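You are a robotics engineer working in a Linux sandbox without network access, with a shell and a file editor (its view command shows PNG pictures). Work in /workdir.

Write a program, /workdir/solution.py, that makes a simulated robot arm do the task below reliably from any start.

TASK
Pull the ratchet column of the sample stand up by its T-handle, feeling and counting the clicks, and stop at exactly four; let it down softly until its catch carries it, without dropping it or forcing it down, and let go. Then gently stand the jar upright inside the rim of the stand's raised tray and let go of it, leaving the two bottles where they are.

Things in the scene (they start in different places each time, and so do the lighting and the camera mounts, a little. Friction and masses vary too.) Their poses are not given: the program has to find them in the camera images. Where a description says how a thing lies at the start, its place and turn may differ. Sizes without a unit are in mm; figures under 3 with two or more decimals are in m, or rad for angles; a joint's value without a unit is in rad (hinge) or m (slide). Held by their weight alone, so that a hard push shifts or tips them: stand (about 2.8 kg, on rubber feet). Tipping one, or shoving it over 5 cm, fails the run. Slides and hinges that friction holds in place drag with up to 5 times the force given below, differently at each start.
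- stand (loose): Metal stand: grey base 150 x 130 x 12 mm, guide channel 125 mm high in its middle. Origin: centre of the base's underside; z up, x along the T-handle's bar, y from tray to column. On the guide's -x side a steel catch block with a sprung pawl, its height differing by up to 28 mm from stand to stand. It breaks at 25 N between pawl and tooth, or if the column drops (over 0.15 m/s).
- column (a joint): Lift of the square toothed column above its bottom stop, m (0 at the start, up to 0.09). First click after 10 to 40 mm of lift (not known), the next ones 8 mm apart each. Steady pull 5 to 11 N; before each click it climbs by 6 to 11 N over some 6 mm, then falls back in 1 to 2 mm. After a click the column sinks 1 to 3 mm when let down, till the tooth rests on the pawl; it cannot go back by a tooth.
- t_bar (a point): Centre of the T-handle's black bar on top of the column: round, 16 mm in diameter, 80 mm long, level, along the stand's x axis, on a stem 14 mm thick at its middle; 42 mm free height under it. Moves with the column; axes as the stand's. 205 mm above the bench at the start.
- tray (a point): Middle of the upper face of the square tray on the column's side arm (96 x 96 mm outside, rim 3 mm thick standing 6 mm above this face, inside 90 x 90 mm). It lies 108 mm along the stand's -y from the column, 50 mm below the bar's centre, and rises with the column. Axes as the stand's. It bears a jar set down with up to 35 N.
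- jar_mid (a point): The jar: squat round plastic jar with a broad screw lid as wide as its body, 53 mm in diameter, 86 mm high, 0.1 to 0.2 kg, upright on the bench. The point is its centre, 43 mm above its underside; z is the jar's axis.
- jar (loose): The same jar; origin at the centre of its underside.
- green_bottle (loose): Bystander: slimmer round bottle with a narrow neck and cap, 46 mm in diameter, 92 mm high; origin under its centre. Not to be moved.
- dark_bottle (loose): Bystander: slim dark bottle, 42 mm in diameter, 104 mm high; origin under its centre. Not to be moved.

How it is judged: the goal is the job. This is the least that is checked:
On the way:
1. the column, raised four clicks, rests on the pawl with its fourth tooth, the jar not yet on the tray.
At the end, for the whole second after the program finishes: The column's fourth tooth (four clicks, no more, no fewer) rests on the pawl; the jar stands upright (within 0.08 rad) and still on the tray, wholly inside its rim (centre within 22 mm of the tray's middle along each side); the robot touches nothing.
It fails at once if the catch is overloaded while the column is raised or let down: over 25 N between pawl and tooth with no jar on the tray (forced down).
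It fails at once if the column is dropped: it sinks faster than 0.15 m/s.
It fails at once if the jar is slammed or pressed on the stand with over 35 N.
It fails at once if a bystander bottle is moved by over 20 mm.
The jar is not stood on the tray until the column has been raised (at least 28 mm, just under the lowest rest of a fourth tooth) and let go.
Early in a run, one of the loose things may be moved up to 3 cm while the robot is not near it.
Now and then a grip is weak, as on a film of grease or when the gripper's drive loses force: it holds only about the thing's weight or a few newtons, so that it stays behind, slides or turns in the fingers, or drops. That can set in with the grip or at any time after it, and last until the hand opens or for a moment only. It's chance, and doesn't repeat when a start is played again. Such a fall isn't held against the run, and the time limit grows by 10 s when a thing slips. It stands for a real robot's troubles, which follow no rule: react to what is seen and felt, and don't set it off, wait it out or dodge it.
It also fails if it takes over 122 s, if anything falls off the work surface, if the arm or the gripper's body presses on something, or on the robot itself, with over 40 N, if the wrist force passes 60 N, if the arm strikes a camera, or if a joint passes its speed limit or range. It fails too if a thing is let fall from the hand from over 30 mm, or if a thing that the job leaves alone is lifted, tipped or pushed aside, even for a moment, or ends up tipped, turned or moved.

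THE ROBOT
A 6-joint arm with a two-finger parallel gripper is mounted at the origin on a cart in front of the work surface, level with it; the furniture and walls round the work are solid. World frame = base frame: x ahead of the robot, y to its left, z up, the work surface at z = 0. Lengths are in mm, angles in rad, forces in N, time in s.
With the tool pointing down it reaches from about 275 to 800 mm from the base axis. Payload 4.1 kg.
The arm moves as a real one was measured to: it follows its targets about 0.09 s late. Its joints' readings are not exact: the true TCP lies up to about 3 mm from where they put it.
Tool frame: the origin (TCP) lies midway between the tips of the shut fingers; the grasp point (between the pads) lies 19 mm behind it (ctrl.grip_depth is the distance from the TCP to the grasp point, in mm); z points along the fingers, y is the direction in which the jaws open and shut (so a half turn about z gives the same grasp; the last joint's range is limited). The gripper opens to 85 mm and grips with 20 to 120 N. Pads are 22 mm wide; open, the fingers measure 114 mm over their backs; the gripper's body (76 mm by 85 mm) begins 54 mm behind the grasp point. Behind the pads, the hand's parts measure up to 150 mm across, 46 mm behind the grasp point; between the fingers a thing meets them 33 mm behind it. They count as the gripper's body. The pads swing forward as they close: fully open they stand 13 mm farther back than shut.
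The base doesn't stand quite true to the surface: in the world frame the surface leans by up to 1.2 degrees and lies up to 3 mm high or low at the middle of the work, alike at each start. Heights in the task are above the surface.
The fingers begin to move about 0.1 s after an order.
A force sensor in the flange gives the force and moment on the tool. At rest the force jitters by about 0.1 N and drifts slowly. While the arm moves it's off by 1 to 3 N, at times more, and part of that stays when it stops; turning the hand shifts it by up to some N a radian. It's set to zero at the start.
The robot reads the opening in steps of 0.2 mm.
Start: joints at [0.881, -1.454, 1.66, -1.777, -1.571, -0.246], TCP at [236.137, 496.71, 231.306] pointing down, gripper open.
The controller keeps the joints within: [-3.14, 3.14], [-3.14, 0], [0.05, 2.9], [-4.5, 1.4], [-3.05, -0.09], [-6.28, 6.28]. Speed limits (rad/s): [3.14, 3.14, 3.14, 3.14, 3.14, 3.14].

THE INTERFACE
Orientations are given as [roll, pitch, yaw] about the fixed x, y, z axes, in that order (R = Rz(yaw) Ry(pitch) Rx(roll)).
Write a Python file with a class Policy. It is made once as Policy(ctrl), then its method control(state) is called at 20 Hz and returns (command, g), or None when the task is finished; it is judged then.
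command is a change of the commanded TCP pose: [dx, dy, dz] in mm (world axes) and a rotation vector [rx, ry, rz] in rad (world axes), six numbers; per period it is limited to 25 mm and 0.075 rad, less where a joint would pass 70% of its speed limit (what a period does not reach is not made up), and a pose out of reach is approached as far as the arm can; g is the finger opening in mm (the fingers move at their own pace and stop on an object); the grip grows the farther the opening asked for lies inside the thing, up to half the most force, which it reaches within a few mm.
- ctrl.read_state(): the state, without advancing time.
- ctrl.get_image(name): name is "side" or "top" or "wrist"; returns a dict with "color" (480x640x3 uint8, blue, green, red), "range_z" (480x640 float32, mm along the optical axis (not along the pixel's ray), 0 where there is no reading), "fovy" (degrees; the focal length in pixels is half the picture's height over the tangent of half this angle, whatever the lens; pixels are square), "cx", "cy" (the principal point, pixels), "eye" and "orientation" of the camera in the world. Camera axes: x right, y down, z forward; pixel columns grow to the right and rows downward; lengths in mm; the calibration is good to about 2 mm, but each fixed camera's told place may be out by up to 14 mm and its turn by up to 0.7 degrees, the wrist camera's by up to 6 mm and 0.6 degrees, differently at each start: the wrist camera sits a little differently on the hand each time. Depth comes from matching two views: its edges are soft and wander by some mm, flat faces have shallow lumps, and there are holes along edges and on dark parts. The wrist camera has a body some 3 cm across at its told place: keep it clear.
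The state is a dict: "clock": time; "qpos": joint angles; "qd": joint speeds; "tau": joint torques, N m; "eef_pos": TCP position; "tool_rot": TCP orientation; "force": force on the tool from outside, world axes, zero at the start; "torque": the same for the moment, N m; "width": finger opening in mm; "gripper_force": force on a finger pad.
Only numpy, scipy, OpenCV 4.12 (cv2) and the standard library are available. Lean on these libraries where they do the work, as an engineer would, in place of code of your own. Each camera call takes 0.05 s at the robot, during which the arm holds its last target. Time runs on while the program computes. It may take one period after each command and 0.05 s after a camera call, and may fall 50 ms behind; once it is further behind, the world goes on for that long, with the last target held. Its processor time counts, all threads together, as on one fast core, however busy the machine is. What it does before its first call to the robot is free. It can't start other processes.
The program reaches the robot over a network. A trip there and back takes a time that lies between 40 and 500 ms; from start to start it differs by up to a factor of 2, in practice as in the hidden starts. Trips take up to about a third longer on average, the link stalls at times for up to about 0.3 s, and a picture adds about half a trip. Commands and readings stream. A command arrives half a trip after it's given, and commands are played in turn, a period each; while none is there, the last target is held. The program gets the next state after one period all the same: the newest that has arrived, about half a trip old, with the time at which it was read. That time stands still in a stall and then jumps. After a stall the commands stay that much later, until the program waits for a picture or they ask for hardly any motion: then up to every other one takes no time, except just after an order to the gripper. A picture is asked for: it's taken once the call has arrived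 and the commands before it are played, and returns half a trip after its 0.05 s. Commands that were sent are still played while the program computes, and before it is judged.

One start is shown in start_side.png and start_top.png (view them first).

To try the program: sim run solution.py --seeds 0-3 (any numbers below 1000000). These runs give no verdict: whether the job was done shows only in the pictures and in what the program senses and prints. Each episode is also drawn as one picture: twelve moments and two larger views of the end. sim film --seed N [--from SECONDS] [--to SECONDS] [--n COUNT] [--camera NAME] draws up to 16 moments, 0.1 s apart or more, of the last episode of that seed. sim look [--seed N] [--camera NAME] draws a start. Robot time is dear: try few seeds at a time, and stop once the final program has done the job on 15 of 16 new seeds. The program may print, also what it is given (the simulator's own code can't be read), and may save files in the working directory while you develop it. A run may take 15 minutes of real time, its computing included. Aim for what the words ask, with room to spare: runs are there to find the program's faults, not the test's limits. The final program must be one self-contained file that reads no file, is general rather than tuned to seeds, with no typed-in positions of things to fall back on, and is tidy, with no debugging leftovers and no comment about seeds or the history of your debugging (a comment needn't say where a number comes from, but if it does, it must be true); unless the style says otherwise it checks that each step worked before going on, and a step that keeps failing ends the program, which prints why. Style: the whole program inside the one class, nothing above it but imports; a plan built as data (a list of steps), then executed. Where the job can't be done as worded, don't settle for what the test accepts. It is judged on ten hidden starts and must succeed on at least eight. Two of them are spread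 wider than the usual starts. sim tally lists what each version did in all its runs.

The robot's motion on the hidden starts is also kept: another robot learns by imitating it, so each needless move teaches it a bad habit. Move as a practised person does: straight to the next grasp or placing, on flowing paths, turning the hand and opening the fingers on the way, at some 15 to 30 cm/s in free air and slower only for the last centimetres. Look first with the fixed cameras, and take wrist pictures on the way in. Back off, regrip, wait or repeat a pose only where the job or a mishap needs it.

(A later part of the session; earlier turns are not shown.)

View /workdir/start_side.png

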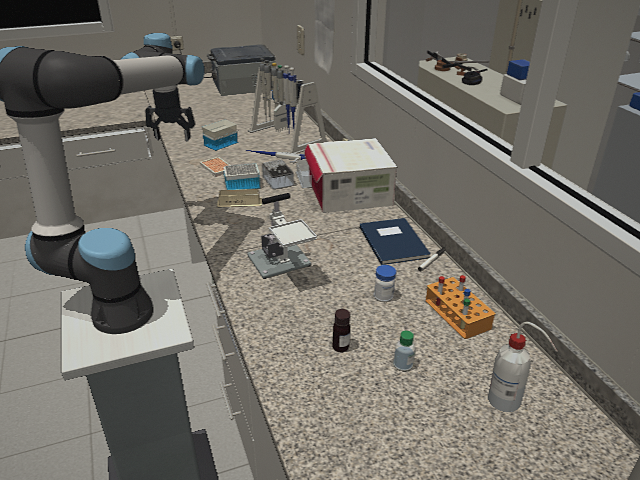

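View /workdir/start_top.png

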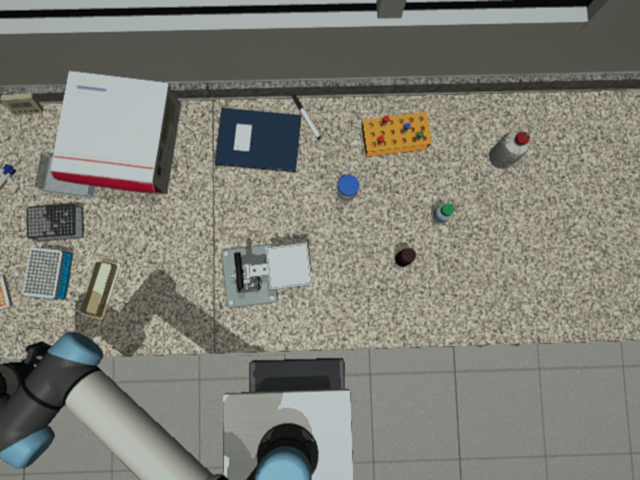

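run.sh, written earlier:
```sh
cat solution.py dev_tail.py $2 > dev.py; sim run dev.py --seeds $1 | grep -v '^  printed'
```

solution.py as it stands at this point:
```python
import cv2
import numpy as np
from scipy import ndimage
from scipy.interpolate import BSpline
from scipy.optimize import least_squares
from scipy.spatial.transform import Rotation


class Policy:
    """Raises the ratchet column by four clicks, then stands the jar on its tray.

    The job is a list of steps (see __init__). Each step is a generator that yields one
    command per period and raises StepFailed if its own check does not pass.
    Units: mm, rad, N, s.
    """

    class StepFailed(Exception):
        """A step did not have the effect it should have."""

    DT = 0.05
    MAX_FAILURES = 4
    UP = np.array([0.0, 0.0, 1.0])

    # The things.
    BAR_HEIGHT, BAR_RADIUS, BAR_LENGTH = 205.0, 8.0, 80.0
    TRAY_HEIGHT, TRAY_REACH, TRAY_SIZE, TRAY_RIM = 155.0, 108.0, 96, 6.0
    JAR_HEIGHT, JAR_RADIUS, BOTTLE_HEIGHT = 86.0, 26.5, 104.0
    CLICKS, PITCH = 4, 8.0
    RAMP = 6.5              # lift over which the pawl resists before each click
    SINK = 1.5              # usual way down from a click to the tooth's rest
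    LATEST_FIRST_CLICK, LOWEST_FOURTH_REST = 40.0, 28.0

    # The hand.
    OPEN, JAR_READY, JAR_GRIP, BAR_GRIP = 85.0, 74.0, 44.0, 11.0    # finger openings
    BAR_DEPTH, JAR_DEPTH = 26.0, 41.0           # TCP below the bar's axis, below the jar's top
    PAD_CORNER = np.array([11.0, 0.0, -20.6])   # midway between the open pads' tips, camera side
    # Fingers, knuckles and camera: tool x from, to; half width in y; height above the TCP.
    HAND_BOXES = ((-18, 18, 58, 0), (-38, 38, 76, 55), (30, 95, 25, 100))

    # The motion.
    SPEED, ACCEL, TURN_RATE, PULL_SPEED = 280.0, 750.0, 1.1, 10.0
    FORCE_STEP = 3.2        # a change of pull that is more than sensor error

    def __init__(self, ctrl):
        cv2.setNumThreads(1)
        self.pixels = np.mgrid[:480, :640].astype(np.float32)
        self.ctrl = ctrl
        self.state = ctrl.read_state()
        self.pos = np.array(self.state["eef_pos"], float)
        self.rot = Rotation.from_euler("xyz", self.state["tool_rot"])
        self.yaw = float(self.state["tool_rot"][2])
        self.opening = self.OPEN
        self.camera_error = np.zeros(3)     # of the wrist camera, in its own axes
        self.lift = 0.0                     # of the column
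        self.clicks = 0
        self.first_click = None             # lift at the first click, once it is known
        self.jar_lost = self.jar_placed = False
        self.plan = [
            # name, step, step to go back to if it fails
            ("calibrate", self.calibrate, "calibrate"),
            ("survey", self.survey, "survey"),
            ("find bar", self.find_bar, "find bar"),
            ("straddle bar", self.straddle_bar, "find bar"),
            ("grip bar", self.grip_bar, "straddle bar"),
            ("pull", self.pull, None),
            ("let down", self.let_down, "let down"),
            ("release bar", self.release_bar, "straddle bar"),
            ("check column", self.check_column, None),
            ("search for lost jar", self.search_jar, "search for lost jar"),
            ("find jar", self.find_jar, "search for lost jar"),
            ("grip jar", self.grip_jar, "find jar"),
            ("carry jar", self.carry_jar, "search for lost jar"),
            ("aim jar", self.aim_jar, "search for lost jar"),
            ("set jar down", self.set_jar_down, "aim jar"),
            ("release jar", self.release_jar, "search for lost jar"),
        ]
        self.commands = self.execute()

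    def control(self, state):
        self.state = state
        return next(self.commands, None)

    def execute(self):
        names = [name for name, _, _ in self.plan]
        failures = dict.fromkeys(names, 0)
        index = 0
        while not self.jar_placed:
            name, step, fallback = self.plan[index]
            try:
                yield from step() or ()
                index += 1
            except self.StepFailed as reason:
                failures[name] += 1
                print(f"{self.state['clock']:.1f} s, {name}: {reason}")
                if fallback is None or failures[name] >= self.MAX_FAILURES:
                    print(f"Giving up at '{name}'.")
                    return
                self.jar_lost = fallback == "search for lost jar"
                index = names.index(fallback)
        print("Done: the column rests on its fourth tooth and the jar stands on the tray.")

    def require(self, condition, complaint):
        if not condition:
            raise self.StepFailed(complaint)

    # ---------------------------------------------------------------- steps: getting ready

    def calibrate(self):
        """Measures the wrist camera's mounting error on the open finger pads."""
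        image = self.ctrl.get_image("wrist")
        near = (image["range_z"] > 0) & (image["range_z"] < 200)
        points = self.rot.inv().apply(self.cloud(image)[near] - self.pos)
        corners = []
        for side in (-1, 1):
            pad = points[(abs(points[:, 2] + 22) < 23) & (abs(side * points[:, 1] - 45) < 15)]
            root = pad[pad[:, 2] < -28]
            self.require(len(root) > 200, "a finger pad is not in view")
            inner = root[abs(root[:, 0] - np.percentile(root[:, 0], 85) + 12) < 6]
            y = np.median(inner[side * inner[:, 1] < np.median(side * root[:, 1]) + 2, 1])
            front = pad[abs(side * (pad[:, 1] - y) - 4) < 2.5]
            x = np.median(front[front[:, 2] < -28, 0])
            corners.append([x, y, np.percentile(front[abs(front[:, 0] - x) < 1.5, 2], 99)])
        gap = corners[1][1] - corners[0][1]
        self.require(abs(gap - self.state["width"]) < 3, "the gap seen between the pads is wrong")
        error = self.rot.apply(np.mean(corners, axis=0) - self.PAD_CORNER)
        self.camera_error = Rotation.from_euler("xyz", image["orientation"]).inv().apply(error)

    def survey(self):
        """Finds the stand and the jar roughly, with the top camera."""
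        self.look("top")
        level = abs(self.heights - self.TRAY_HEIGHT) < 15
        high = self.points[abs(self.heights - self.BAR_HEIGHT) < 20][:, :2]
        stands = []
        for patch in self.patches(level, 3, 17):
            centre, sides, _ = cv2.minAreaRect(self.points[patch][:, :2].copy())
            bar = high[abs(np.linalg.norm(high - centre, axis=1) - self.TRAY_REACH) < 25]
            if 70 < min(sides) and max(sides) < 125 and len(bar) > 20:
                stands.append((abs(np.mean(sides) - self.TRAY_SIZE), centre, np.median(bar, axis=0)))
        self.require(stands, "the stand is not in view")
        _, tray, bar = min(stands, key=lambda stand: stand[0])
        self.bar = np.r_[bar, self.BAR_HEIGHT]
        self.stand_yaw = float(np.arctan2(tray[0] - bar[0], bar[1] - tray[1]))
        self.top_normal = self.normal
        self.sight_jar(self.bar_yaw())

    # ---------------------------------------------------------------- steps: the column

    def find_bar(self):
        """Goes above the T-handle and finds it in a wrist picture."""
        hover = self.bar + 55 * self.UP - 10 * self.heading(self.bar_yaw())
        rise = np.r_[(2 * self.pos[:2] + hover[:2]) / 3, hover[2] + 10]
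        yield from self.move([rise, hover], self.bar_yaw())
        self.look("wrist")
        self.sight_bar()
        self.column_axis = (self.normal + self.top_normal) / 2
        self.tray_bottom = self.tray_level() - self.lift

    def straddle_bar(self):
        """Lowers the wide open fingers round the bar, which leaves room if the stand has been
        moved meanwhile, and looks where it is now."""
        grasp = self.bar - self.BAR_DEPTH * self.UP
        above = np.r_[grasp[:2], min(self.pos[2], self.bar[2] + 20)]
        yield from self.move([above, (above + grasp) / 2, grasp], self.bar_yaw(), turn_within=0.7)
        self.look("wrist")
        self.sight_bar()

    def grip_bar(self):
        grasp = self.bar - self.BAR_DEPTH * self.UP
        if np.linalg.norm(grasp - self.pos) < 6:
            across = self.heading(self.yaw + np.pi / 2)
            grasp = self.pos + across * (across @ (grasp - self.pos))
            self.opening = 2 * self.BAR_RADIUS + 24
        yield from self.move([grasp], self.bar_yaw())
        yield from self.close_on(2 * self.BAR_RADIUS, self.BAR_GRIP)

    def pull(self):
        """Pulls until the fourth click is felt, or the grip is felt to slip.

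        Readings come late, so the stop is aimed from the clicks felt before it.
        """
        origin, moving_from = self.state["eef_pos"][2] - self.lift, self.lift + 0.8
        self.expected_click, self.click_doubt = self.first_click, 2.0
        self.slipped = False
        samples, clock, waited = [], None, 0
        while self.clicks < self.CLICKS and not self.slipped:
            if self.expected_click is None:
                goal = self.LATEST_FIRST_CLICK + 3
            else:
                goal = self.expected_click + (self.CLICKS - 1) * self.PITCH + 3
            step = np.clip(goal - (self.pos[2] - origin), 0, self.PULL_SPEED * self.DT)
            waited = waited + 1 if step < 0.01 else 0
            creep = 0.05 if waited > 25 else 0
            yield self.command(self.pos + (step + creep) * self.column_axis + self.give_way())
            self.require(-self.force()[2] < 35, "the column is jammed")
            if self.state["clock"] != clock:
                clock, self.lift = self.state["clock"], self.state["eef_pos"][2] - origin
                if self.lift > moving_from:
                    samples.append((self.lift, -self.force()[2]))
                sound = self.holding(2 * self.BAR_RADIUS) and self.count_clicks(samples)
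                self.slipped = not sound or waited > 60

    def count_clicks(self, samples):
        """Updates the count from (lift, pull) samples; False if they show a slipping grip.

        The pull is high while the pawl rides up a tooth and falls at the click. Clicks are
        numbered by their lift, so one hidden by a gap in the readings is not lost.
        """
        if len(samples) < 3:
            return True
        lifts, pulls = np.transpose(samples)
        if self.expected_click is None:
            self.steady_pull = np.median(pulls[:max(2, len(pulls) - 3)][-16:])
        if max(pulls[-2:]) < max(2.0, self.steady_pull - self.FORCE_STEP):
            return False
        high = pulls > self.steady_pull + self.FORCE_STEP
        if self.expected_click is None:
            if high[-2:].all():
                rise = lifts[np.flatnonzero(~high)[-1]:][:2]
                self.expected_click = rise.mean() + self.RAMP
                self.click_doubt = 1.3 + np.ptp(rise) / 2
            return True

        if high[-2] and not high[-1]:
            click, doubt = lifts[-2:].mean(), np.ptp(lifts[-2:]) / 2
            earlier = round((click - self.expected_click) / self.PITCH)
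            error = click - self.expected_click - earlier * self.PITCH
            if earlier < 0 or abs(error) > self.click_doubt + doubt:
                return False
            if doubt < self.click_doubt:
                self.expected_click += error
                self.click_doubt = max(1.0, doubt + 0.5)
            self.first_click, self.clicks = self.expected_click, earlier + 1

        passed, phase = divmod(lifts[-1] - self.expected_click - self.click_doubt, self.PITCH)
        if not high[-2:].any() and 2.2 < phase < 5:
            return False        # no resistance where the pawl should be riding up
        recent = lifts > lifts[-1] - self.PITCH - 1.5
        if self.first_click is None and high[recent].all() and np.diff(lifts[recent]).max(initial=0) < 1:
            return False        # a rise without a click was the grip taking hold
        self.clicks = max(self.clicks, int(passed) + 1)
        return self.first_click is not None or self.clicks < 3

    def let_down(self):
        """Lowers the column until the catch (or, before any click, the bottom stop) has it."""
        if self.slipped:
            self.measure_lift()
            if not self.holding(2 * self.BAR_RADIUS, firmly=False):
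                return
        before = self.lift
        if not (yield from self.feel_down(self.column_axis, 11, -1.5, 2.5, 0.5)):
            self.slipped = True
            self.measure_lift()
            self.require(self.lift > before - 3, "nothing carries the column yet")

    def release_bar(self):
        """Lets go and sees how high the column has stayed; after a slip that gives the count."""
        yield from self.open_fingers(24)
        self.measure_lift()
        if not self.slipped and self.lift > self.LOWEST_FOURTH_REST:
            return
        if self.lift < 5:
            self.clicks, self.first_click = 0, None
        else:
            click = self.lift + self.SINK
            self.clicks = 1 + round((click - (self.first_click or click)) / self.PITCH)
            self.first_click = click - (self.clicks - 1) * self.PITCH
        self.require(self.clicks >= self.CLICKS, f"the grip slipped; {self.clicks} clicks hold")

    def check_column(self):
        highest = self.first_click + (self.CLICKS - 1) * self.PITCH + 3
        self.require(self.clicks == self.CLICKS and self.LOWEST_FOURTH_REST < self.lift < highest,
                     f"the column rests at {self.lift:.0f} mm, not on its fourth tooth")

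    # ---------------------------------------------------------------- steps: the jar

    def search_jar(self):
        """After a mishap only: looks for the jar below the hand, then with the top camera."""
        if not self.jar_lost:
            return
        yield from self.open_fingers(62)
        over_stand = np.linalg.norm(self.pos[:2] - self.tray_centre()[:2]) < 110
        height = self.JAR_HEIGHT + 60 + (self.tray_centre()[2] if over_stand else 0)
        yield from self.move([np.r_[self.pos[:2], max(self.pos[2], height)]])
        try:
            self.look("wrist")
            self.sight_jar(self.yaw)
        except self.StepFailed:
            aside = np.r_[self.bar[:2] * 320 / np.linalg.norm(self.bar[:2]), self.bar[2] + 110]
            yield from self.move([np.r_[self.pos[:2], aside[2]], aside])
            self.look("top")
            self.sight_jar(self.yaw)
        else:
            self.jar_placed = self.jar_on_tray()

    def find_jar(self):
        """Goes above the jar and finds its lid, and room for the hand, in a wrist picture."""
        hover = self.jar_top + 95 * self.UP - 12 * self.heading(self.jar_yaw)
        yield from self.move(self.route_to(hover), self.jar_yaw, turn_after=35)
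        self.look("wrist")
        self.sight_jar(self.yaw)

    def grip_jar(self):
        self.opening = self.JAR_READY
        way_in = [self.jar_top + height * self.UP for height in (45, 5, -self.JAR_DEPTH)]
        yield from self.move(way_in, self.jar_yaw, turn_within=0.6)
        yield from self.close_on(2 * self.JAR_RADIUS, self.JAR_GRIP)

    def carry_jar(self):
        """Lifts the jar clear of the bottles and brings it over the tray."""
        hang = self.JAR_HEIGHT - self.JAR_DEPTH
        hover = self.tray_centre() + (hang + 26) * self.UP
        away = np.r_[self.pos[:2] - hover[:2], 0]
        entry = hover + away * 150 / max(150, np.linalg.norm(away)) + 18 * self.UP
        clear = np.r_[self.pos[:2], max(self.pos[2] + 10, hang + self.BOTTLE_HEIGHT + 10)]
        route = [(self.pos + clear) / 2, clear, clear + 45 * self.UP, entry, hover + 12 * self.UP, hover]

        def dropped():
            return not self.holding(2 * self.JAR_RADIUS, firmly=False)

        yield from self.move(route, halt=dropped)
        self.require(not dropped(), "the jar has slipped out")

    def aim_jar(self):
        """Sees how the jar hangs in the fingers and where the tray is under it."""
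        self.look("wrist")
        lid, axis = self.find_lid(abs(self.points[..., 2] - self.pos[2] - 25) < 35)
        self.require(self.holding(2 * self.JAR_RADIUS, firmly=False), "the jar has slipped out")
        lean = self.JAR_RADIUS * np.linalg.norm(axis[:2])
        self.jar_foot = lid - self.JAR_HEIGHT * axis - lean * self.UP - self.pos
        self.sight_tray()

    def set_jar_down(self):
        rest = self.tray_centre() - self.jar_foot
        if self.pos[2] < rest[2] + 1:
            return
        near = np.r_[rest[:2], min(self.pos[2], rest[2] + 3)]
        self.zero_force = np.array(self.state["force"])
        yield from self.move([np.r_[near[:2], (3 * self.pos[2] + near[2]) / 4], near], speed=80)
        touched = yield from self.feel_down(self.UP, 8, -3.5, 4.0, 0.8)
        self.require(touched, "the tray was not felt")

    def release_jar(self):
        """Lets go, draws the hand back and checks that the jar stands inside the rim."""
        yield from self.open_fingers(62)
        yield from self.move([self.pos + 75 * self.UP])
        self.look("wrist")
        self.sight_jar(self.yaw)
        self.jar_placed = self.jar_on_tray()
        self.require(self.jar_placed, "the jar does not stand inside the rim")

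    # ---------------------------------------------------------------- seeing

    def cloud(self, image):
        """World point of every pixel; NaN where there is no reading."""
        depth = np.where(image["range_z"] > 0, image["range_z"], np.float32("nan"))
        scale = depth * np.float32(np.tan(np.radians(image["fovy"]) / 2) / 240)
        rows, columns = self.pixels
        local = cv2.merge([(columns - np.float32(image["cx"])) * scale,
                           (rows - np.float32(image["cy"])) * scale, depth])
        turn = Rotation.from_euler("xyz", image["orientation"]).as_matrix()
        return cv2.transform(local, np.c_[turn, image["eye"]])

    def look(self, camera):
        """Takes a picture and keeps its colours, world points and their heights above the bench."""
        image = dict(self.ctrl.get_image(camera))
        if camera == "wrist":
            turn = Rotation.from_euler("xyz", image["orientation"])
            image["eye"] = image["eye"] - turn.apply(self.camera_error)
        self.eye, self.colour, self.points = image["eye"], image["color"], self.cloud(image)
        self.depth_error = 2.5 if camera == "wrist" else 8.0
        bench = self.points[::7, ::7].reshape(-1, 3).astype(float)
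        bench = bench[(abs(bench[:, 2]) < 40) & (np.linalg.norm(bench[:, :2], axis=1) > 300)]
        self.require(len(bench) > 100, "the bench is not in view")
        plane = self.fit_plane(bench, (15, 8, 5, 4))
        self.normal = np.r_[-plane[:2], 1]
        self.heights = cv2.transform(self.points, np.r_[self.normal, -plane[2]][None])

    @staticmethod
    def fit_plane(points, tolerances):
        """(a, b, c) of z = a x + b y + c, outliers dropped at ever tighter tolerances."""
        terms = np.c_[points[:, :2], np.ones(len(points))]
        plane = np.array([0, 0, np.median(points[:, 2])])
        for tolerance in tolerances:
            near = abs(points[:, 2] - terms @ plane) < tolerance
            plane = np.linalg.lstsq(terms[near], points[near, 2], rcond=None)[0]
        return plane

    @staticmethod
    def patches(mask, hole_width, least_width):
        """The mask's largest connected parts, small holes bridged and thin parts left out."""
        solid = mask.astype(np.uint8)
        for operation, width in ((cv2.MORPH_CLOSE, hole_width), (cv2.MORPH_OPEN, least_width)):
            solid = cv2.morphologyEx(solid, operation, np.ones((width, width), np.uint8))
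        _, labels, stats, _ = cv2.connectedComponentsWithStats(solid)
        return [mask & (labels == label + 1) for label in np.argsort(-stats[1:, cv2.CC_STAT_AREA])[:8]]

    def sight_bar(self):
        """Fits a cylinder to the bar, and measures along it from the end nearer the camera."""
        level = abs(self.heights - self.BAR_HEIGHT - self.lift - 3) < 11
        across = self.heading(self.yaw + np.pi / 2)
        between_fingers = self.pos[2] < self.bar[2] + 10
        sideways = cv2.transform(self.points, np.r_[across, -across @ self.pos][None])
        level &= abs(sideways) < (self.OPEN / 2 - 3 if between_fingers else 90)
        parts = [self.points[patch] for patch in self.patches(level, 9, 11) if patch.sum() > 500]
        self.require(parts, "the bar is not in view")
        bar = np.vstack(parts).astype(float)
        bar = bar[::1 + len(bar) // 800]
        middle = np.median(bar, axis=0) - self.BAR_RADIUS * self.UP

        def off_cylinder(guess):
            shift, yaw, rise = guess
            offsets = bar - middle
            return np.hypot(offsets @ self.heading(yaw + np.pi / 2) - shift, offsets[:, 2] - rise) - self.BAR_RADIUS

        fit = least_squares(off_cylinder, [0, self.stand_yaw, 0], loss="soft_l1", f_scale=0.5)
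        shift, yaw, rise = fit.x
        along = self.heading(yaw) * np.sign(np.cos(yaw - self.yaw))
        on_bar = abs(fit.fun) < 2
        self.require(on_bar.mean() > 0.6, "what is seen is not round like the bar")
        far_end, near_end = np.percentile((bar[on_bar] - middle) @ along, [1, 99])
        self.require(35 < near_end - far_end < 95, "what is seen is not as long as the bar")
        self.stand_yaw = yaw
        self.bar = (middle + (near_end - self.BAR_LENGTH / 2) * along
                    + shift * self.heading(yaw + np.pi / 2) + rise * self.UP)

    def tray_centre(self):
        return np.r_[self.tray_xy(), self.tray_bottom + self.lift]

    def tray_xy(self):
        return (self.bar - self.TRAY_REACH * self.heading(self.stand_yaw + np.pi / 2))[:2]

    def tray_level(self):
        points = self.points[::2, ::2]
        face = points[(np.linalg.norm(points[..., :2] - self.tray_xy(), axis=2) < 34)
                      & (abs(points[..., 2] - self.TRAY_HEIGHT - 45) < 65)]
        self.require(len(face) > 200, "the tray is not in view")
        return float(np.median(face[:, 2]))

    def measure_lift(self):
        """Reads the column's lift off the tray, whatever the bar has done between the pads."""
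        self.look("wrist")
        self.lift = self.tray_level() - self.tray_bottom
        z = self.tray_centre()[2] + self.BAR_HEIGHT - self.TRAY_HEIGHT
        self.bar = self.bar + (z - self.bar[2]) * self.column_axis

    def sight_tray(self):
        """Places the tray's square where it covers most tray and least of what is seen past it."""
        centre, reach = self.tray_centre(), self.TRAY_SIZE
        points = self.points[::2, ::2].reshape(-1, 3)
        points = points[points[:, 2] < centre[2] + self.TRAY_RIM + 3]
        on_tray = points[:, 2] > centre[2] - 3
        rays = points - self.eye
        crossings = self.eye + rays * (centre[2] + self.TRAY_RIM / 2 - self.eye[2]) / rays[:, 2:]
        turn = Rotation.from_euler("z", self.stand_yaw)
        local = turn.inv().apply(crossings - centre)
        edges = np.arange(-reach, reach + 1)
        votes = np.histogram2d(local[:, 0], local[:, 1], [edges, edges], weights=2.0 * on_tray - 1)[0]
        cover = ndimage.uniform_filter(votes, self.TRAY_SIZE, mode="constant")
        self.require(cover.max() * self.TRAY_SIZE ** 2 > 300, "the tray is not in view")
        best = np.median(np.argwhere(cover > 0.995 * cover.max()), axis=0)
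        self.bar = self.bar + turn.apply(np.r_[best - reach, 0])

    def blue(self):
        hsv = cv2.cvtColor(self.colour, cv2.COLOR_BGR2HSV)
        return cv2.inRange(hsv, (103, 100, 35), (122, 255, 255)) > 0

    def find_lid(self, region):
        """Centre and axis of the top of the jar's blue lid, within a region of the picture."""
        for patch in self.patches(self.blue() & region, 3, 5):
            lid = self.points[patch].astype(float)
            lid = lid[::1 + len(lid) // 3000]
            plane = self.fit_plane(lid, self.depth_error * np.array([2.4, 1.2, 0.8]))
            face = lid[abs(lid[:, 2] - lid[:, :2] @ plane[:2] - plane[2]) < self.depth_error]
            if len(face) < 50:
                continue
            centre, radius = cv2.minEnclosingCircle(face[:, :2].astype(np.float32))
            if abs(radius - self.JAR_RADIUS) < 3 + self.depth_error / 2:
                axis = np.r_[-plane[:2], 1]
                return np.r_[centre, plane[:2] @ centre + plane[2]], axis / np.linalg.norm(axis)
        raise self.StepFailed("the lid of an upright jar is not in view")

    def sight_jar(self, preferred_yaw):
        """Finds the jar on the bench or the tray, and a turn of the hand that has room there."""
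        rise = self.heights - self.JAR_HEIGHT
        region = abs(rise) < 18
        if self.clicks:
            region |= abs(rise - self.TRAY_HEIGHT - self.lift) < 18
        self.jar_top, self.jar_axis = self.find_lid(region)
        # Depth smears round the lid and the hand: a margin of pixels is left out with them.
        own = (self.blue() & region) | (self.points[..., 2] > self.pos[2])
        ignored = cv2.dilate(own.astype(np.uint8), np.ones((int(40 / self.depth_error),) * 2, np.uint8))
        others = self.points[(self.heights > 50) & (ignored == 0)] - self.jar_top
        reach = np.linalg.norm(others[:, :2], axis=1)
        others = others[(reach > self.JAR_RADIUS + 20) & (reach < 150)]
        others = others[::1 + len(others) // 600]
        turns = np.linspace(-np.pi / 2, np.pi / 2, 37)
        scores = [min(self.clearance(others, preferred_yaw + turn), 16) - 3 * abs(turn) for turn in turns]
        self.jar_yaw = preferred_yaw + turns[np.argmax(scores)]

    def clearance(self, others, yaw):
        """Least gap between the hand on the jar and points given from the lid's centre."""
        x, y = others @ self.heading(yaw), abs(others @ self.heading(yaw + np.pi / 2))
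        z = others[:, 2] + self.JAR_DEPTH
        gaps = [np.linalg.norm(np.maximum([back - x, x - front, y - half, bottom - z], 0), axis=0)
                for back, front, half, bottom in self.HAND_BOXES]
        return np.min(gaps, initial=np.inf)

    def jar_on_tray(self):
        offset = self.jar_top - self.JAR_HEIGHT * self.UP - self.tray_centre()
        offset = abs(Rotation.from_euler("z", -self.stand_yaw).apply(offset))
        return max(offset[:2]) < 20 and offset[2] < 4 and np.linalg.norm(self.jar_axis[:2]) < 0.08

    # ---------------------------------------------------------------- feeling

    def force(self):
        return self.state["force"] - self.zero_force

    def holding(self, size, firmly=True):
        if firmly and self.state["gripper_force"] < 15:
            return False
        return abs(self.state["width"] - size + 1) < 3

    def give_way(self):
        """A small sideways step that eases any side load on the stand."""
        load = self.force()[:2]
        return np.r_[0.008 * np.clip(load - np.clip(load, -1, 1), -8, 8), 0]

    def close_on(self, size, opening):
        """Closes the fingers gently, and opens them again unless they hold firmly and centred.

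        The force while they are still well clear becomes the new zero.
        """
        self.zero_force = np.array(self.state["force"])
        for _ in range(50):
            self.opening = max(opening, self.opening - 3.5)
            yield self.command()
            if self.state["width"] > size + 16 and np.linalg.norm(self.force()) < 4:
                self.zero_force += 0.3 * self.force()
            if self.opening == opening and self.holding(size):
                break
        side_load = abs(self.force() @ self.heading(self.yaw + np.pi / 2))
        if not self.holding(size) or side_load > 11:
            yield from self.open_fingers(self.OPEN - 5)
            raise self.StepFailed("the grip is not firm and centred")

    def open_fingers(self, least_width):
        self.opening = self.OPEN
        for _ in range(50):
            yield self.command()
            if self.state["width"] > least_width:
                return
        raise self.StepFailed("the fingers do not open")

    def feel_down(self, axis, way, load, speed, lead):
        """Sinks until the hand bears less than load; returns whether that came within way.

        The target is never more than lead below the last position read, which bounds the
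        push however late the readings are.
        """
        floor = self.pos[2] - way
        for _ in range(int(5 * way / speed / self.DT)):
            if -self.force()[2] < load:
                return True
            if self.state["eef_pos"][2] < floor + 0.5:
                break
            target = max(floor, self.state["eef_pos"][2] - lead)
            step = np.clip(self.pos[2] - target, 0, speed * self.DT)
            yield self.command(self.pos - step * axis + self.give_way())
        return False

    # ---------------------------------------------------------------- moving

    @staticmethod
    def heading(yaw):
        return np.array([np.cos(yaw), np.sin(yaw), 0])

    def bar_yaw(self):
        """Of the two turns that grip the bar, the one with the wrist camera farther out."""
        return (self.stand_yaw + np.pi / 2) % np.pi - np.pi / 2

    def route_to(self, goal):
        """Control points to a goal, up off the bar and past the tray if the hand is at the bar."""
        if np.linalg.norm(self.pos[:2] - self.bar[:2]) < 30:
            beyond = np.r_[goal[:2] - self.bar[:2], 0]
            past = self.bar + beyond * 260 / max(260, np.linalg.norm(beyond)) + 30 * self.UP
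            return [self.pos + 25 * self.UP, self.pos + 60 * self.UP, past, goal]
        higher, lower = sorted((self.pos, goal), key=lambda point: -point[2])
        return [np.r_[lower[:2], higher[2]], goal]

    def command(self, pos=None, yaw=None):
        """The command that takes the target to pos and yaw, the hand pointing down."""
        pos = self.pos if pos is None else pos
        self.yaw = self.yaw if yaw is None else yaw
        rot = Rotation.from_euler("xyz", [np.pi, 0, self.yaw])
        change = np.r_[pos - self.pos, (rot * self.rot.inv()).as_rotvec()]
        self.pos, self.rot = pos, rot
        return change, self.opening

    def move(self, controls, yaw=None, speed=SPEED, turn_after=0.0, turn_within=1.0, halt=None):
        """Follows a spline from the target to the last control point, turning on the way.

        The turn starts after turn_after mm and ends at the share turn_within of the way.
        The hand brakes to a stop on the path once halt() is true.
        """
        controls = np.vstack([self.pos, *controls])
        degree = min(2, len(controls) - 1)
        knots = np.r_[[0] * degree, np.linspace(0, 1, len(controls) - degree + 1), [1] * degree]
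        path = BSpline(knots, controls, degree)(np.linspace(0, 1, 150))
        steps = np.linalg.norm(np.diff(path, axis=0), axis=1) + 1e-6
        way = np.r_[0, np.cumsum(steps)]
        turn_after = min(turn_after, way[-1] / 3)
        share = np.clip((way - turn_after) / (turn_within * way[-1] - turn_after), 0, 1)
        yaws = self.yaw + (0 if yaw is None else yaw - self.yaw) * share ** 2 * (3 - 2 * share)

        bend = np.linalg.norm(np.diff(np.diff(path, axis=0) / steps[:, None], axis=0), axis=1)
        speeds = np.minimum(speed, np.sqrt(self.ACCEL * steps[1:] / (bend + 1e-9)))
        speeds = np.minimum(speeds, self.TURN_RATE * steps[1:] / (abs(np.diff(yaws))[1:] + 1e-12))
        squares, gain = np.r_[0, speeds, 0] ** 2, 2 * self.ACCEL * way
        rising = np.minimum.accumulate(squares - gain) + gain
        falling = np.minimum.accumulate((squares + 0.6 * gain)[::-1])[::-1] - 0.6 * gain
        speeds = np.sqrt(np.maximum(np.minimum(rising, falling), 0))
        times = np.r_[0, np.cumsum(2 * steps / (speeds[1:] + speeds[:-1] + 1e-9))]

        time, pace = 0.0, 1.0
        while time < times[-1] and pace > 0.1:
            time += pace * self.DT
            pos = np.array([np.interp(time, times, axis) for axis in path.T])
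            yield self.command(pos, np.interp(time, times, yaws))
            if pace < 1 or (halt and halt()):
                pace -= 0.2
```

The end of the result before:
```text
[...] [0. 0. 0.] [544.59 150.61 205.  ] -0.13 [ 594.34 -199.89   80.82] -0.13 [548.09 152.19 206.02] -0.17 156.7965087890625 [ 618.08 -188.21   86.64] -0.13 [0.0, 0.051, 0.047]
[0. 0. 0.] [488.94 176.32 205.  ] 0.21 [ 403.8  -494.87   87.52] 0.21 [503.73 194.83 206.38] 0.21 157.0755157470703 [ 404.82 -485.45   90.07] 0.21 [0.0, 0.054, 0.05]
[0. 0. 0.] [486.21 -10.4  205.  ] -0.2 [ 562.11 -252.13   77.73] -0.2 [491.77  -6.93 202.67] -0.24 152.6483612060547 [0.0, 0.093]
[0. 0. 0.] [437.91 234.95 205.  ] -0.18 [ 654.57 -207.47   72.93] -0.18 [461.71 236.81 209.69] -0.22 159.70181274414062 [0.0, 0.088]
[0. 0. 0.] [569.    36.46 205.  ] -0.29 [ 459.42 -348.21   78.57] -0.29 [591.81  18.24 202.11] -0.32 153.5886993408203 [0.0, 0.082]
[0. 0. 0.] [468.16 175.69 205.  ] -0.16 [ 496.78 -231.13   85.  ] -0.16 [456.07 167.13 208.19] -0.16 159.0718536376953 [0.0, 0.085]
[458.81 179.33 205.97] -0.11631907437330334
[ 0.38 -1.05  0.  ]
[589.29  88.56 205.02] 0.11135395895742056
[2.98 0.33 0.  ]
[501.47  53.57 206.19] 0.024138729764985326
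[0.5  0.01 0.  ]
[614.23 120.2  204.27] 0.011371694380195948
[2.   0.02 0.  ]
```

```bash
cd /workdir; bash run.sh 20,22,24,25,27 | grep -v drawn
```

```text
seed 20: ran (28.29 s)
  peaks (forces smoothed over 0.04 s; joint_speed as a share of its limit): {'wrist_N': 17.29, 'joint_speed': 0.23}
    bar shift [ 7.7 12.4  1.7] -0.046
    bar shift [-16.6  -9.7   0. ] -0.015
    pull t 12.2 first 22.5 clicks 4 lift 46.8 steady 10.0 slip False gf 59
    release bar t 15.2 first 22.5 clicks 4 lift 45.7 steady 10.0 slip False gf 0
    tilt in hand [ 0.039 -0.006]
    tray shift [-1.  1.  0.]
    foot [ -2.9   0.2 -45.3] jar [ 514. -242.   88.] yaw 0.08 bar [484.  45. 252.] 0.02
    contact err 0.1
    final [ 3.6  0.2 86. ] tilt [ 0.04 -0.01]
    Done: the column rests on its fourth tooth and the jar stands on the tray.
    671813268 calibrate 0.0 | survey 0.0 | find bar 3.2 | straddle bar 4.7 | grip bar 7.0 | pull 12.2 | let down 14.7 | release bar 15.2 | check column 15.2 | search for lost jar 15.2 | find jar 17.8 | grip jar 20.1 | carry jar 22.1 | aim jar 22.1 | set jar down 25.1 | release jar 26.4
seed 22: ran (25.92 s)
  peaks (forces smoothed over 0.04 s; joint_speed as a share of its limit): {'wrist_N': 19.32, 'joint_speed': 0.21}
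    bar shift [10.3  7.   0.1] -0.086
    bar shift [-9.5 11.7 -0.3] 0.009
    pull t 11.8 first 23.8 clicks 4 lift 48.0 steady 12.2 slip False gf 59
    release bar t 14.2 first 23.8 clicks 4 lift 46.6 steady 12.2 slip False gf 0
    tilt in hand [0.001 0.031]
    tray shift [-1.1  0.4  0. ]
    foot [ -0.9  -3.1 -45.9] jar [ 584. -205.   86.] yaw 0.2 bar [579. 101. 252.] 0.12
    contact err -0.6
    final [ 0.7  2.5 85.5] tilt [0.004 0.02 ]
    Done: the column rests on its fourth tooth and the jar stands on the tray.
    63391497 calibrate 0.0 | survey 0.0 | find bar 3.0 | straddle bar 4.2 | grip bar 6.3 | pull 11.8 | let down 13.7 | release bar 14.2 | check column 14.2 | search for lost jar 14.2 | find jar 16.7 | grip jar 18.6 | carry jar 20.7 | aim jar 20.7 | set jar down 23.1 | release jar 24.2
seed 24: ran (27.41 s)
  peaks (forces smoothed over 0.04 s; joint_speed as a share of its limit): {'wrist_N': 16.99, 'joint_speed': 0.22}
    bar shift [ 13.3 -14.1  -0.4] 0.0
    bar shift [23.6 -2.2 -0.1] -0.002
    pull t 11.8 first 27.3 clicks 4 lift 51.8 steady 9.9 slip False gf 59
    release bar t 14.2 first 27.3 clicks 4 lift 49.4 steady 9.9 slip False gf 0
    tilt in hand [0.029 0.015]
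    tray shift [-0.  1.  0.]
    foot [ -3.7  -1.6 -45.5] jar [ 409. -360.   88.] yaw 0.02 bar [639. 119. 254.] 0.02
    contact err 0.4
    final [ 3.6  1.8 86.1] tilt [0.025 0.014]
    Done: the column rests on its fourth tooth and the jar stands on the tray.
    924252549 calibrate 0.0 | survey 0.0 | find bar 2.9 | straddle bar 4.1 | grip bar 6.2 | pull 11.8 | let down 13.8 | release bar 14.2 | check column 14.2 | search for lost jar 14.2 | find jar 17.4 | grip jar 19.4 | carry jar 22.3 | aim jar 22.3 | set jar down 24.6 | release jar 25.7
seed 25: ran (26.37 s)
  peaks (forces smoothed over 0.04 s; joint_speed as a share of its limit): {'wrist_N': 18.59, 'joint_speed': 0.21}
    bar shift [14.3  4.7  0.7] -0.025
    bar shift [ 0.1 -1.  -0.2] 0.006
    pull t 10.6 first 11.0 clicks 4 lift 35.3 steady 10.6 slip False gf 59
    release bar t 13.5 first 11.0 clicks 4 lift 33.8 steady 10.6 slip False gf 0
    tilt in hand [-0.018  0.006]
    tray shift [-0.9  1.1  0. ]
    foot [  0.9  -0.8 -45.5] jar [ 589. -265.   86.] yaw -0.23 bar [523. -51. 239.] -0.08
    contact err 0.7
    final [-0.1  1.3 86.4] tilt [-0.013  0.005]
    Done: the column rests on its fourth tooth and the jar stands on the tray.
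    364320856 calibrate 0.0 | survey 0.0 | find bar 3.6 | straddle bar 5.0 | grip bar 6.4 | pull 10.6 | let down 12.9 | release bar 13.5 | check column 13.5 | search for lost jar 13.5 | find jar 16.0 | grip jar 18.3 | carry jar 20.3 | aim jar 20.3 | set jar down 23.1 | release jar 24.4
seed 27: ran (31.32 s)
  peaks (forces smoothed over 0.04 s; joint_speed as a share of its limit): {'wrist_N': 18.54, 'joint_speed': 0.2}
    bar shift [-4.6  6.5  0.5] -0.026
    bar shift [ 13.2 -15.7  -0.1] -0.003
    pull t 13.5 first 37.2 clicks 4 lift 61.6 steady 11.5 slip False gf 59
    release bar t 16.2 first 37.2 clicks 4 lift 59.9 steady 11.5 slip False gf 0
    tilt in hand [-0.015 -0.003]
    tray shift [-0.1 -1.   0. ]
    foot [  0.2  -0.4 -44.4] jar [ 511. -361.   87.] yaw 0.09 bar [473. 163. 266.] -0.12
    contact err 0.2
    final [-0.8 -0.5 85.1] tilt [-0.019 -0.005]
    Done: the column rests on its fourth tooth and the jar stands on the tray.
    93123803 calibrate 0.0 | survey 0.0 | find bar 2.9 | straddle bar 4.2 | grip bar 6.6 | pull 13.5 | let down 15.6 | release bar 16.2 | check column 16.2 | search for lost jar 16.2 | find jar 19.6 | grip jar 22.0 | carry jar 24.8 | aim jar 24.8 | set jar down 28.0 | release jar 29.3
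5 run
```

```bash
cd /workdir; cat > t_slip.tpl <<'E'

_Q=Policy
class Policy(_Q):
    CASES=@CASES@
    def __init__(s,c):
        super().__init__(c)
        import os
        for i,case in enumerate(s.CASES):
            try: os.mkdir('/workdir/data/lock%d'%i); s.case=case; break
            except FileExistsError: pass
        print('CASE',s.case); s.n=0; s.left=None; s.over=False; s.mask=0
    def control(s,t):
        step,when,dur,g,grease=s.case
        if grease and s.mask>0 and t['width']>(12.5 if g<30 else 48):
            t=dict(t); t['gripper_force']=59.; s.mask-=1
        r=super().control(t)
        if r is None: return r
        if s.cur==step: s.n+=1
        if s.n>=when and s.left is None: s.left=dur; print('inject',t['clock'])
        if s.left and r[1]<g: s.left-=1; s.mask=20; return r[0],g
        if s.left: s.left=0
        return r
E
cat > inj.sh <<'E'
rm -rf data/lock*; sed "s/@CASES@/$2/" t_slip.tpl > t_slip.py; bash run.sh $1 t_slip.py | grep -v -e drawn -e 'bar shift' -e 'tray shift' -e 'tilt in'
E
bash inj.sh 10,13,21,23 "[('pull',1,999,15.7,True),('pull',62,999,15.7,True),('pull',75,6,15.7,True),('carry jar',1,999,52.9,False)]"
```

```text
seed 10: ran (27.49 s)
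  peaks (forces smoothed over 0.04 s; joint_speed as a share of its limit): {'wrist_N': 18.08, 'joint_speed': 0.22}
    CASE ('carry jar', 1, 999, 52.9, False)
    pull t 11.9 first 25.2 clicks 4 lift 49.5 steady 10.3 slip False gf 59
    release bar t 14.9 first 25.2 clicks 4 lift 48.3 steady 10.3 slip False gf 0
    inject 19.8
    foot [  0.5  -0.8 -43.9] jar [ 553. -248.   87.] yaw -0.2 bar [494. -13. 254.] -0.23
    contact err 1.5
    final [-0.6  2.2 86.3] tilt [-0.015  0.007]
    Done: the column rests on its fourth tooth and the jar stands on the tray.
    599265077 calibrate 0.0 | survey 0.0 | find bar 3.4 | straddle bar 4.8 | grip bar 6.3 | pull 11.9 | let down 14.3 | release bar 14.9 | check column 14.9 | search for lost jar 14.9 | find jar 17.5 | grip jar 19.8 | carry jar 21.8 | aim jar 21.8 | set jar down 24.2 | release jar 25.5
seed 13: ran (27.0 s)
  peaks (forces smoothed over 0.04 s; joint_speed as a share of its limit): {'wrist_N': 18.55, 'joint_speed': 0.21}
    CASE ('pull', 75, 6, 15.7, True)
    inject 8.7
    pull t 9.2 first 12.2 clicks 4 lift 36.6 steady 11.3 slip False gf 59
    release bar t 13.4 first 12.2 clicks 4 lift 28.0 steady 11.3 slip False gf 0
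    foot [ -0.1  -0.1 -45.4] jar [ 503. -261.   88.] yaw -0.16 bar [455. 169. 235.] -0.16
    contact err -0.4
    final [-0.8 -0.4 85.3] tilt [-0.016 -0.005]
    Done: the column rests on its fourth tooth and the jar stands on the tray.
    316113974 calibrate 0.0 | survey 0.0 | find bar 2.7 | straddle bar 3.8 | grip bar 5.0 | pull 9.2 | let down 12.9 | release bar 13.4 | check column 13.4 | search for lost jar 13.4 | find jar 16.2 | grip jar 18.4 | carry jar 20.9 | aim jar 20.9 | set jar down 23.9 | release jar 25.2
seed 21: ran (33.44 s)
  peaks (forces smoothed over 0.04 s; joint_speed as a share of its limit): {'wrist_N': 19.93, 'joint_speed': 0.21}
    CASE ('pull', 62, 999, 15.7, True)
    inject 8.1083
    pull t 8.8 first 28.7 clicks 1 lift 32.2 steady 13.3 slip True gf 59
    11.2 s, release bar: the grip slipped; 1 clicks hold
    pull t 16.0 first 29.1 clicks 4 lift 53.5 steady 13.3 slip False gf 59
    release bar t 18.5 first 29.1 clicks 4 lift 51.7 steady 13.3 slip False gf 0
    foot [ -3.3  -0.9 -45.3] jar [ 425. -472.   89.] yaw -0.26 bar [487. 186. 259.] -0.28
    contact err -0.7
    final [ 3.1  0.4 85.1] tilt [0.034 0.013]
    Done: the column rests on its fourth tooth and the jar stands on the tray.
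    272059174 calibrate 0.0 | survey 0.0 | find bar 2.7 | straddle bar 3.9 | grip bar 5.1 | pull 8.8 | let down 10.8 | release bar 11.2 | straddle bar 11.8 | grip bar 12.9 | pull 16.0 | let down 18.1 | release bar 18.5 | check column 18.5 | search for lost jar 18.5 | find jar 22.2 | grip jar 24.3 | carry jar 27.6 | aim jar 27.6 | set jar down 30.5 | release jar 31.7
seed 23: ran (35.51 s)
  peaks (forces smoothed over 0.04 s; joint_speed as a share of its limit): {'wrist_N': 19.3, 'joint_speed': 0.21}
    CASE ('pull', 1, 999, 15.7, True)
    inject 5.0667
    pull t 8.0 first None clicks 0 lift 24.2 steady 7.9 slip True gf 59
    12.7 s, release bar: the grip slipped; 0 clicks hold
    pull t 20.6 first 29.8 clicks 4 lift 54.3 steady 12.0 slip False gf 59
    release bar t 22.8 first 29.8 clicks 4 lift 52.2 steady 12.0 slip False gf 0
    foot [  0.3  -1.6 -45.7] jar [ 545. -216.   87.] yaw -0.26 bar [615. 205. 258.] -0.26
    contact err -0.7
    final [ 0.2  1.  85.3] tilt [-0.003  0.013]
    Done: the column rests on its fourth tooth and the jar stands on the tray.
    777475402 calibrate 0.0 | survey 0.0 | find bar 2.8 | straddle bar 3.9 | grip bar 5.1 | pull 8.0 | let down 12.3 | release bar 12.7 | straddle bar 13.5 | grip bar 14.7 | pull 20.6 | let down 22.4 | release bar 22.8 | check column 22.8 | search for lost jar 22.8 | find jar 25.6 | grip jar 27.6 | carry jar 30.1 | aim jar 30.1 | set jar down 32.6 | release jar 33.8
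4 run
```

```bash
cd /workdir; python3 - <<'E'
s=open('solution.py').read()
a=s.index("        origin, moving_from = self.state"); b=s.index("    def count_clicks")
s=s[:a]+'''        self.origin = self.state["eef_pos"][2] - self.lift
        self.expected_click, self.click_doubt = self.first_click, 2.0
        self.slipped = False
        samples, sampled, seen, waited = [], self.lift + 0.7, self.lift, 0
        while self.clicks < self.CLICKS and not self.slipped:
            # A light pull may be the pads sliding: look before they could slide off the bar.
            suspect = self.expected_click is None and self.steady_pull < self.LIGHT_PULL
            if self.expected_click is not None:
                goal = self.expected_click + (self.CLICKS - 1) * self.PITCH + 3
            else:
                goal = min(self.LATEST_FIRST_CLICK, seen + 14 if suspect else np.inf)
            step = np.clip(goal - (self.pos[2] - self.origin), 0, self.PULL_SPEED * self.DT)
            waited = waited + 1 if step < 0.01 else 0
            creep = 0.05 if waited > 25 else 0
            yield self.command(self.pos + (step + creep) * self.column_axis + self.give_way())
            self.require(self.load() < 35, "the column is jammed")
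            self.slipped = waited > 60 or not self.holding(2 * self.BAR_RADIUS)
            if self.hand_lift() > sampled + 0.1:
                sampled = self.hand_lift()
                samples.append((sampled, self.load()))
                self.slipped |= not self.count_clicks(samples)
            if suspect and sampled > seen + 12.5 and sampled > self.pos[2] - self.origin - 1.5:
                self.measure_lift()
                seen = sampled
                self.slipped |= self.lift < sampled - 3
        for _ in range(3):      # a slip can pass for the last click, but the pull then sags further
            yield self.command()
            self.slipped |= self.load() < self.steady_pull - self.FORCE_STEP

'''+s[b:]
s=s.replace('''        before = self.lift
        if not (yield from self.feel_down(self.column_axis, 11, -1.5, 2.5, 0.5)):
            self.slipped = True
            self.measure_lift()
            self.require(self.lift > before - 3, "nothing carries the column yet")
''','''        before = self.lift if self.slipped else self.hand_lift()
        carried = yield from self.feel_down(self.column_axis, 11, -1.5, 2.5, 0.5)
        if not self.slipped:
            last_click = self.first_click + (self.CLICKS - 1) * self.PITCH
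            self.slipped = not -3.5 < self.hand_lift() - last_click < 0
        if not carried:
            self.measure_lift()
            self.require(self.lift > before - 3, "nothing carries the column yet")
''')
s=s.replace('''    def holding(self''','''    def load(self):
        """The downward force that the hand bears."""
        return -self.force()[2]

    def hand_lift(self):
        """The column's lift if the bar has not moved between the pads."""
        return self.state["eef_pos"][2] - self.origin

    def holding(self''')
s=s.replace("if -self.force()[2] < load:","if self.load() < load:")
s=s.replace('''more than sensor error
''','''more than sensor error
    LIGHT_PULL = 8.5        # hardly more than the column's weight
''')
s=s.replace('''        self.clicks = 0
        self.first_click''','''        self.clicks, self.steady_pull = 0, 0.0
        self.first_click''')
s=s.replace("self.jar_axis[:2]) < 0.08","self.jar_axis[:2]) < 0.1")
open('solution.py','w').write(s)
E
bash inj.sh 13,30,31,32 "[('pull',75,6,15.7,True),('pull',1,999,15.7,True),('pull',1,12,15.8,True),('pull',20,8,15.7,True)]"
```

```text
seed 13: ran (32.87 s)
  peaks (forces smoothed over 0.04 s; joint_speed as a share of its limit): {'wrist_N': 18.55, 'joint_speed': 0.21}
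    CASE ('pull', 75, 6, 15.7, True)
    inject 8.7
    pull t 9.3 first 12.2 clicks 4 lift 0.0 steady 11.3 slip False gf 59
    13.6 s, release bar: the grip slipped; 3 clicks hold
    pull t 16.9 first 13.3 clicks 4 lift 28.0 steady 11.3 slip False gf 59
    release bar t 19.3 first 13.3 clicks 4 lift 36.0 steady 11.3 slip False gf 0
    foot [  0.4  -0.  -45.2] jar [ 503. -260.   88.] yaw -0.16 bar [456. 169. 243.] -0.16
    contact err -0.2
    final [-1.5 -0.3 85.3] tilt [-0.017 -0.007]
    Done: the column rests on its fourth tooth and the jar stands on the tray.
    861655298 calibrate 0.0 | survey 0.0 | find bar 2.7 | straddle bar 3.8 | grip bar 5.0 | pull 9.3 | let down 13.1 | release bar 13.6 | straddle bar 14.1 | grip bar 15.3 | pull 16.9 | let down 18.9 | release bar 19.3 | check column 19.3 | search for lost jar 19.3 | find jar 22.1 | grip jar 24.7 | carry jar 27.2 | aim jar 27.2 | set jar down 30.0 | release jar 31.1
seed 30: ran (28.33 s)
  peaks (forces smoothed over 0.04 s; joint_speed as a share of its limit): {'wrist_N': 19.0, 'joint_speed': 0.47}
    CASE ('pull', 20, 8, 15.7, True)
    inject 6.6583
    pull t 12.5 first 36.6 clicks 4 lift 0.0 steady 11.7 slip False gf 59
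    release bar t 15.1 first 36.6 clicks 4 lift 55.6 steady 11.7 slip False gf 0
    foot [  0.4  -2.2 -45. ] jar [ 540. -356.   88.] yaw 1.77 bar [499.  50. 261.] 0.07
    contact err 1.2
    final [-0.9  2.1 86.5] tilt [-0.011  0.008]
    Done: the column rests on its fourth tooth and the jar stands on the tray.
    108225971 calibrate 0.0 | survey 0.0 | find bar 3.0 | straddle bar 4.4 | grip bar 5.7 | pull 12.5 | let down 14.6 | release bar 15.1 | check column 15.1 | search for lost jar 15.1 | find jar 18.1 | grip jar 20.6 | carry jar 23.0 | aim jar 23.0 | set jar down 25.2 | release jar 26.5
seed 31: ran (47.39 s)
  peaks (forces smoothed over 0.04 s; joint_speed as a share of its limit): {'wrist_N': 15.56, 'joint_speed': 0.2}
    CASE ('pull', 1, 999, 15.7, True)
    inject 5.6333
    pull t 12.9 first None clicks 0 lift 0.0 steady 9.5 slip True gf 59
    17.6 s, let down: nothing carries the column yet
    22.6 s, let down: nothing carries the column yet
    25.1 s, release bar: the grip slipped; 0 clicks hold
    pull t 33.0 first 30.4 clicks 4 lift 0.1 steady 8.6 slip False gf 59
    release bar t 35.4 first 30.4 clicks 4 lift 53.0 steady 8.6 slip False gf 0
    foot [  0.5   0.3 -44.1] jar [ 553. -370.   87.] yaw 0.14 bar [592. -28. 259.] -0.02
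    contact err 0.0
    final [ 0.1 -1.2 84.8] tilt [-0.007 -0.009]
    Done: the column rests on its fourth tooth and the jar stands on the tray.
    59073442 calibrate 0.0 | survey 0.0 | find bar 3.4 | straddle bar 4.5 | grip bar 5.6 | pull 12.9 | let down 17.6 | let down 22.6 | let down 24.7 | release bar 25.1 | straddle bar 25.8 | grip bar 26.9 | pull 33.0 | let down 35.0 | release bar 35.4 | check column 35.4 | search for lost jar 35.4 | find jar 38.1 | grip jar 40.1 | carry jar 42.2 | aim jar 42.2 | set jar down 44.5 | release jar 45.7
seed 32: ran (43.67 s)
  peaks (forces smoothed over 0.04 s; joint_speed as a share of its limit): {'wrist_N': 17.78, 'joint_speed': 0.24}
    CASE ('pull', 1, 12, 15.8, True)
    inject 5.875
    pull t 8.0 first None clicks 0 lift 0.0 steady 6.4 slip True gf 58
    15.3 s, let down: nothing carries the column yet
    19.1 s, release bar: the grip slipped; 0 clicks hold
    pull t 27.4 first 30.6 clicks 4 lift 0.3 steady 11.2 slip False gf 59
    release bar t 30.8 first 30.6 clicks 4 lift 53.4 steady 11.2 slip False gf 0
    foot [  0.8  -0.5 -44.3] jar [ 470. -205.   88.] yaw -0.08 bar [450.  55. 260.] -0.12
    contact err 1.3
    final [-0.6  0.7 86.2] tilt [-0.017  0.002]
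    Done: the column rests on its fourth tooth and the jar stands on the tray.
    102062366 calibrate 0.0 | survey 0.0 | find bar 3.0 | straddle bar 4.5 | grip bar 5.9 | pull 8.0 | let down 15.3 | let down 18.6 | release bar 19.1 | straddle bar 19.9 | grip bar 21.3 | pull 27.4 | let down 30.2 | release bar 30.8 | check column 30.8 | search for lost jar 30.8 | find jar 33.3 | grip jar 35.7 | carry jar 37.7 | aim jar 37.7 | set jar down 40.2 | release jar 41.7
4 run
```

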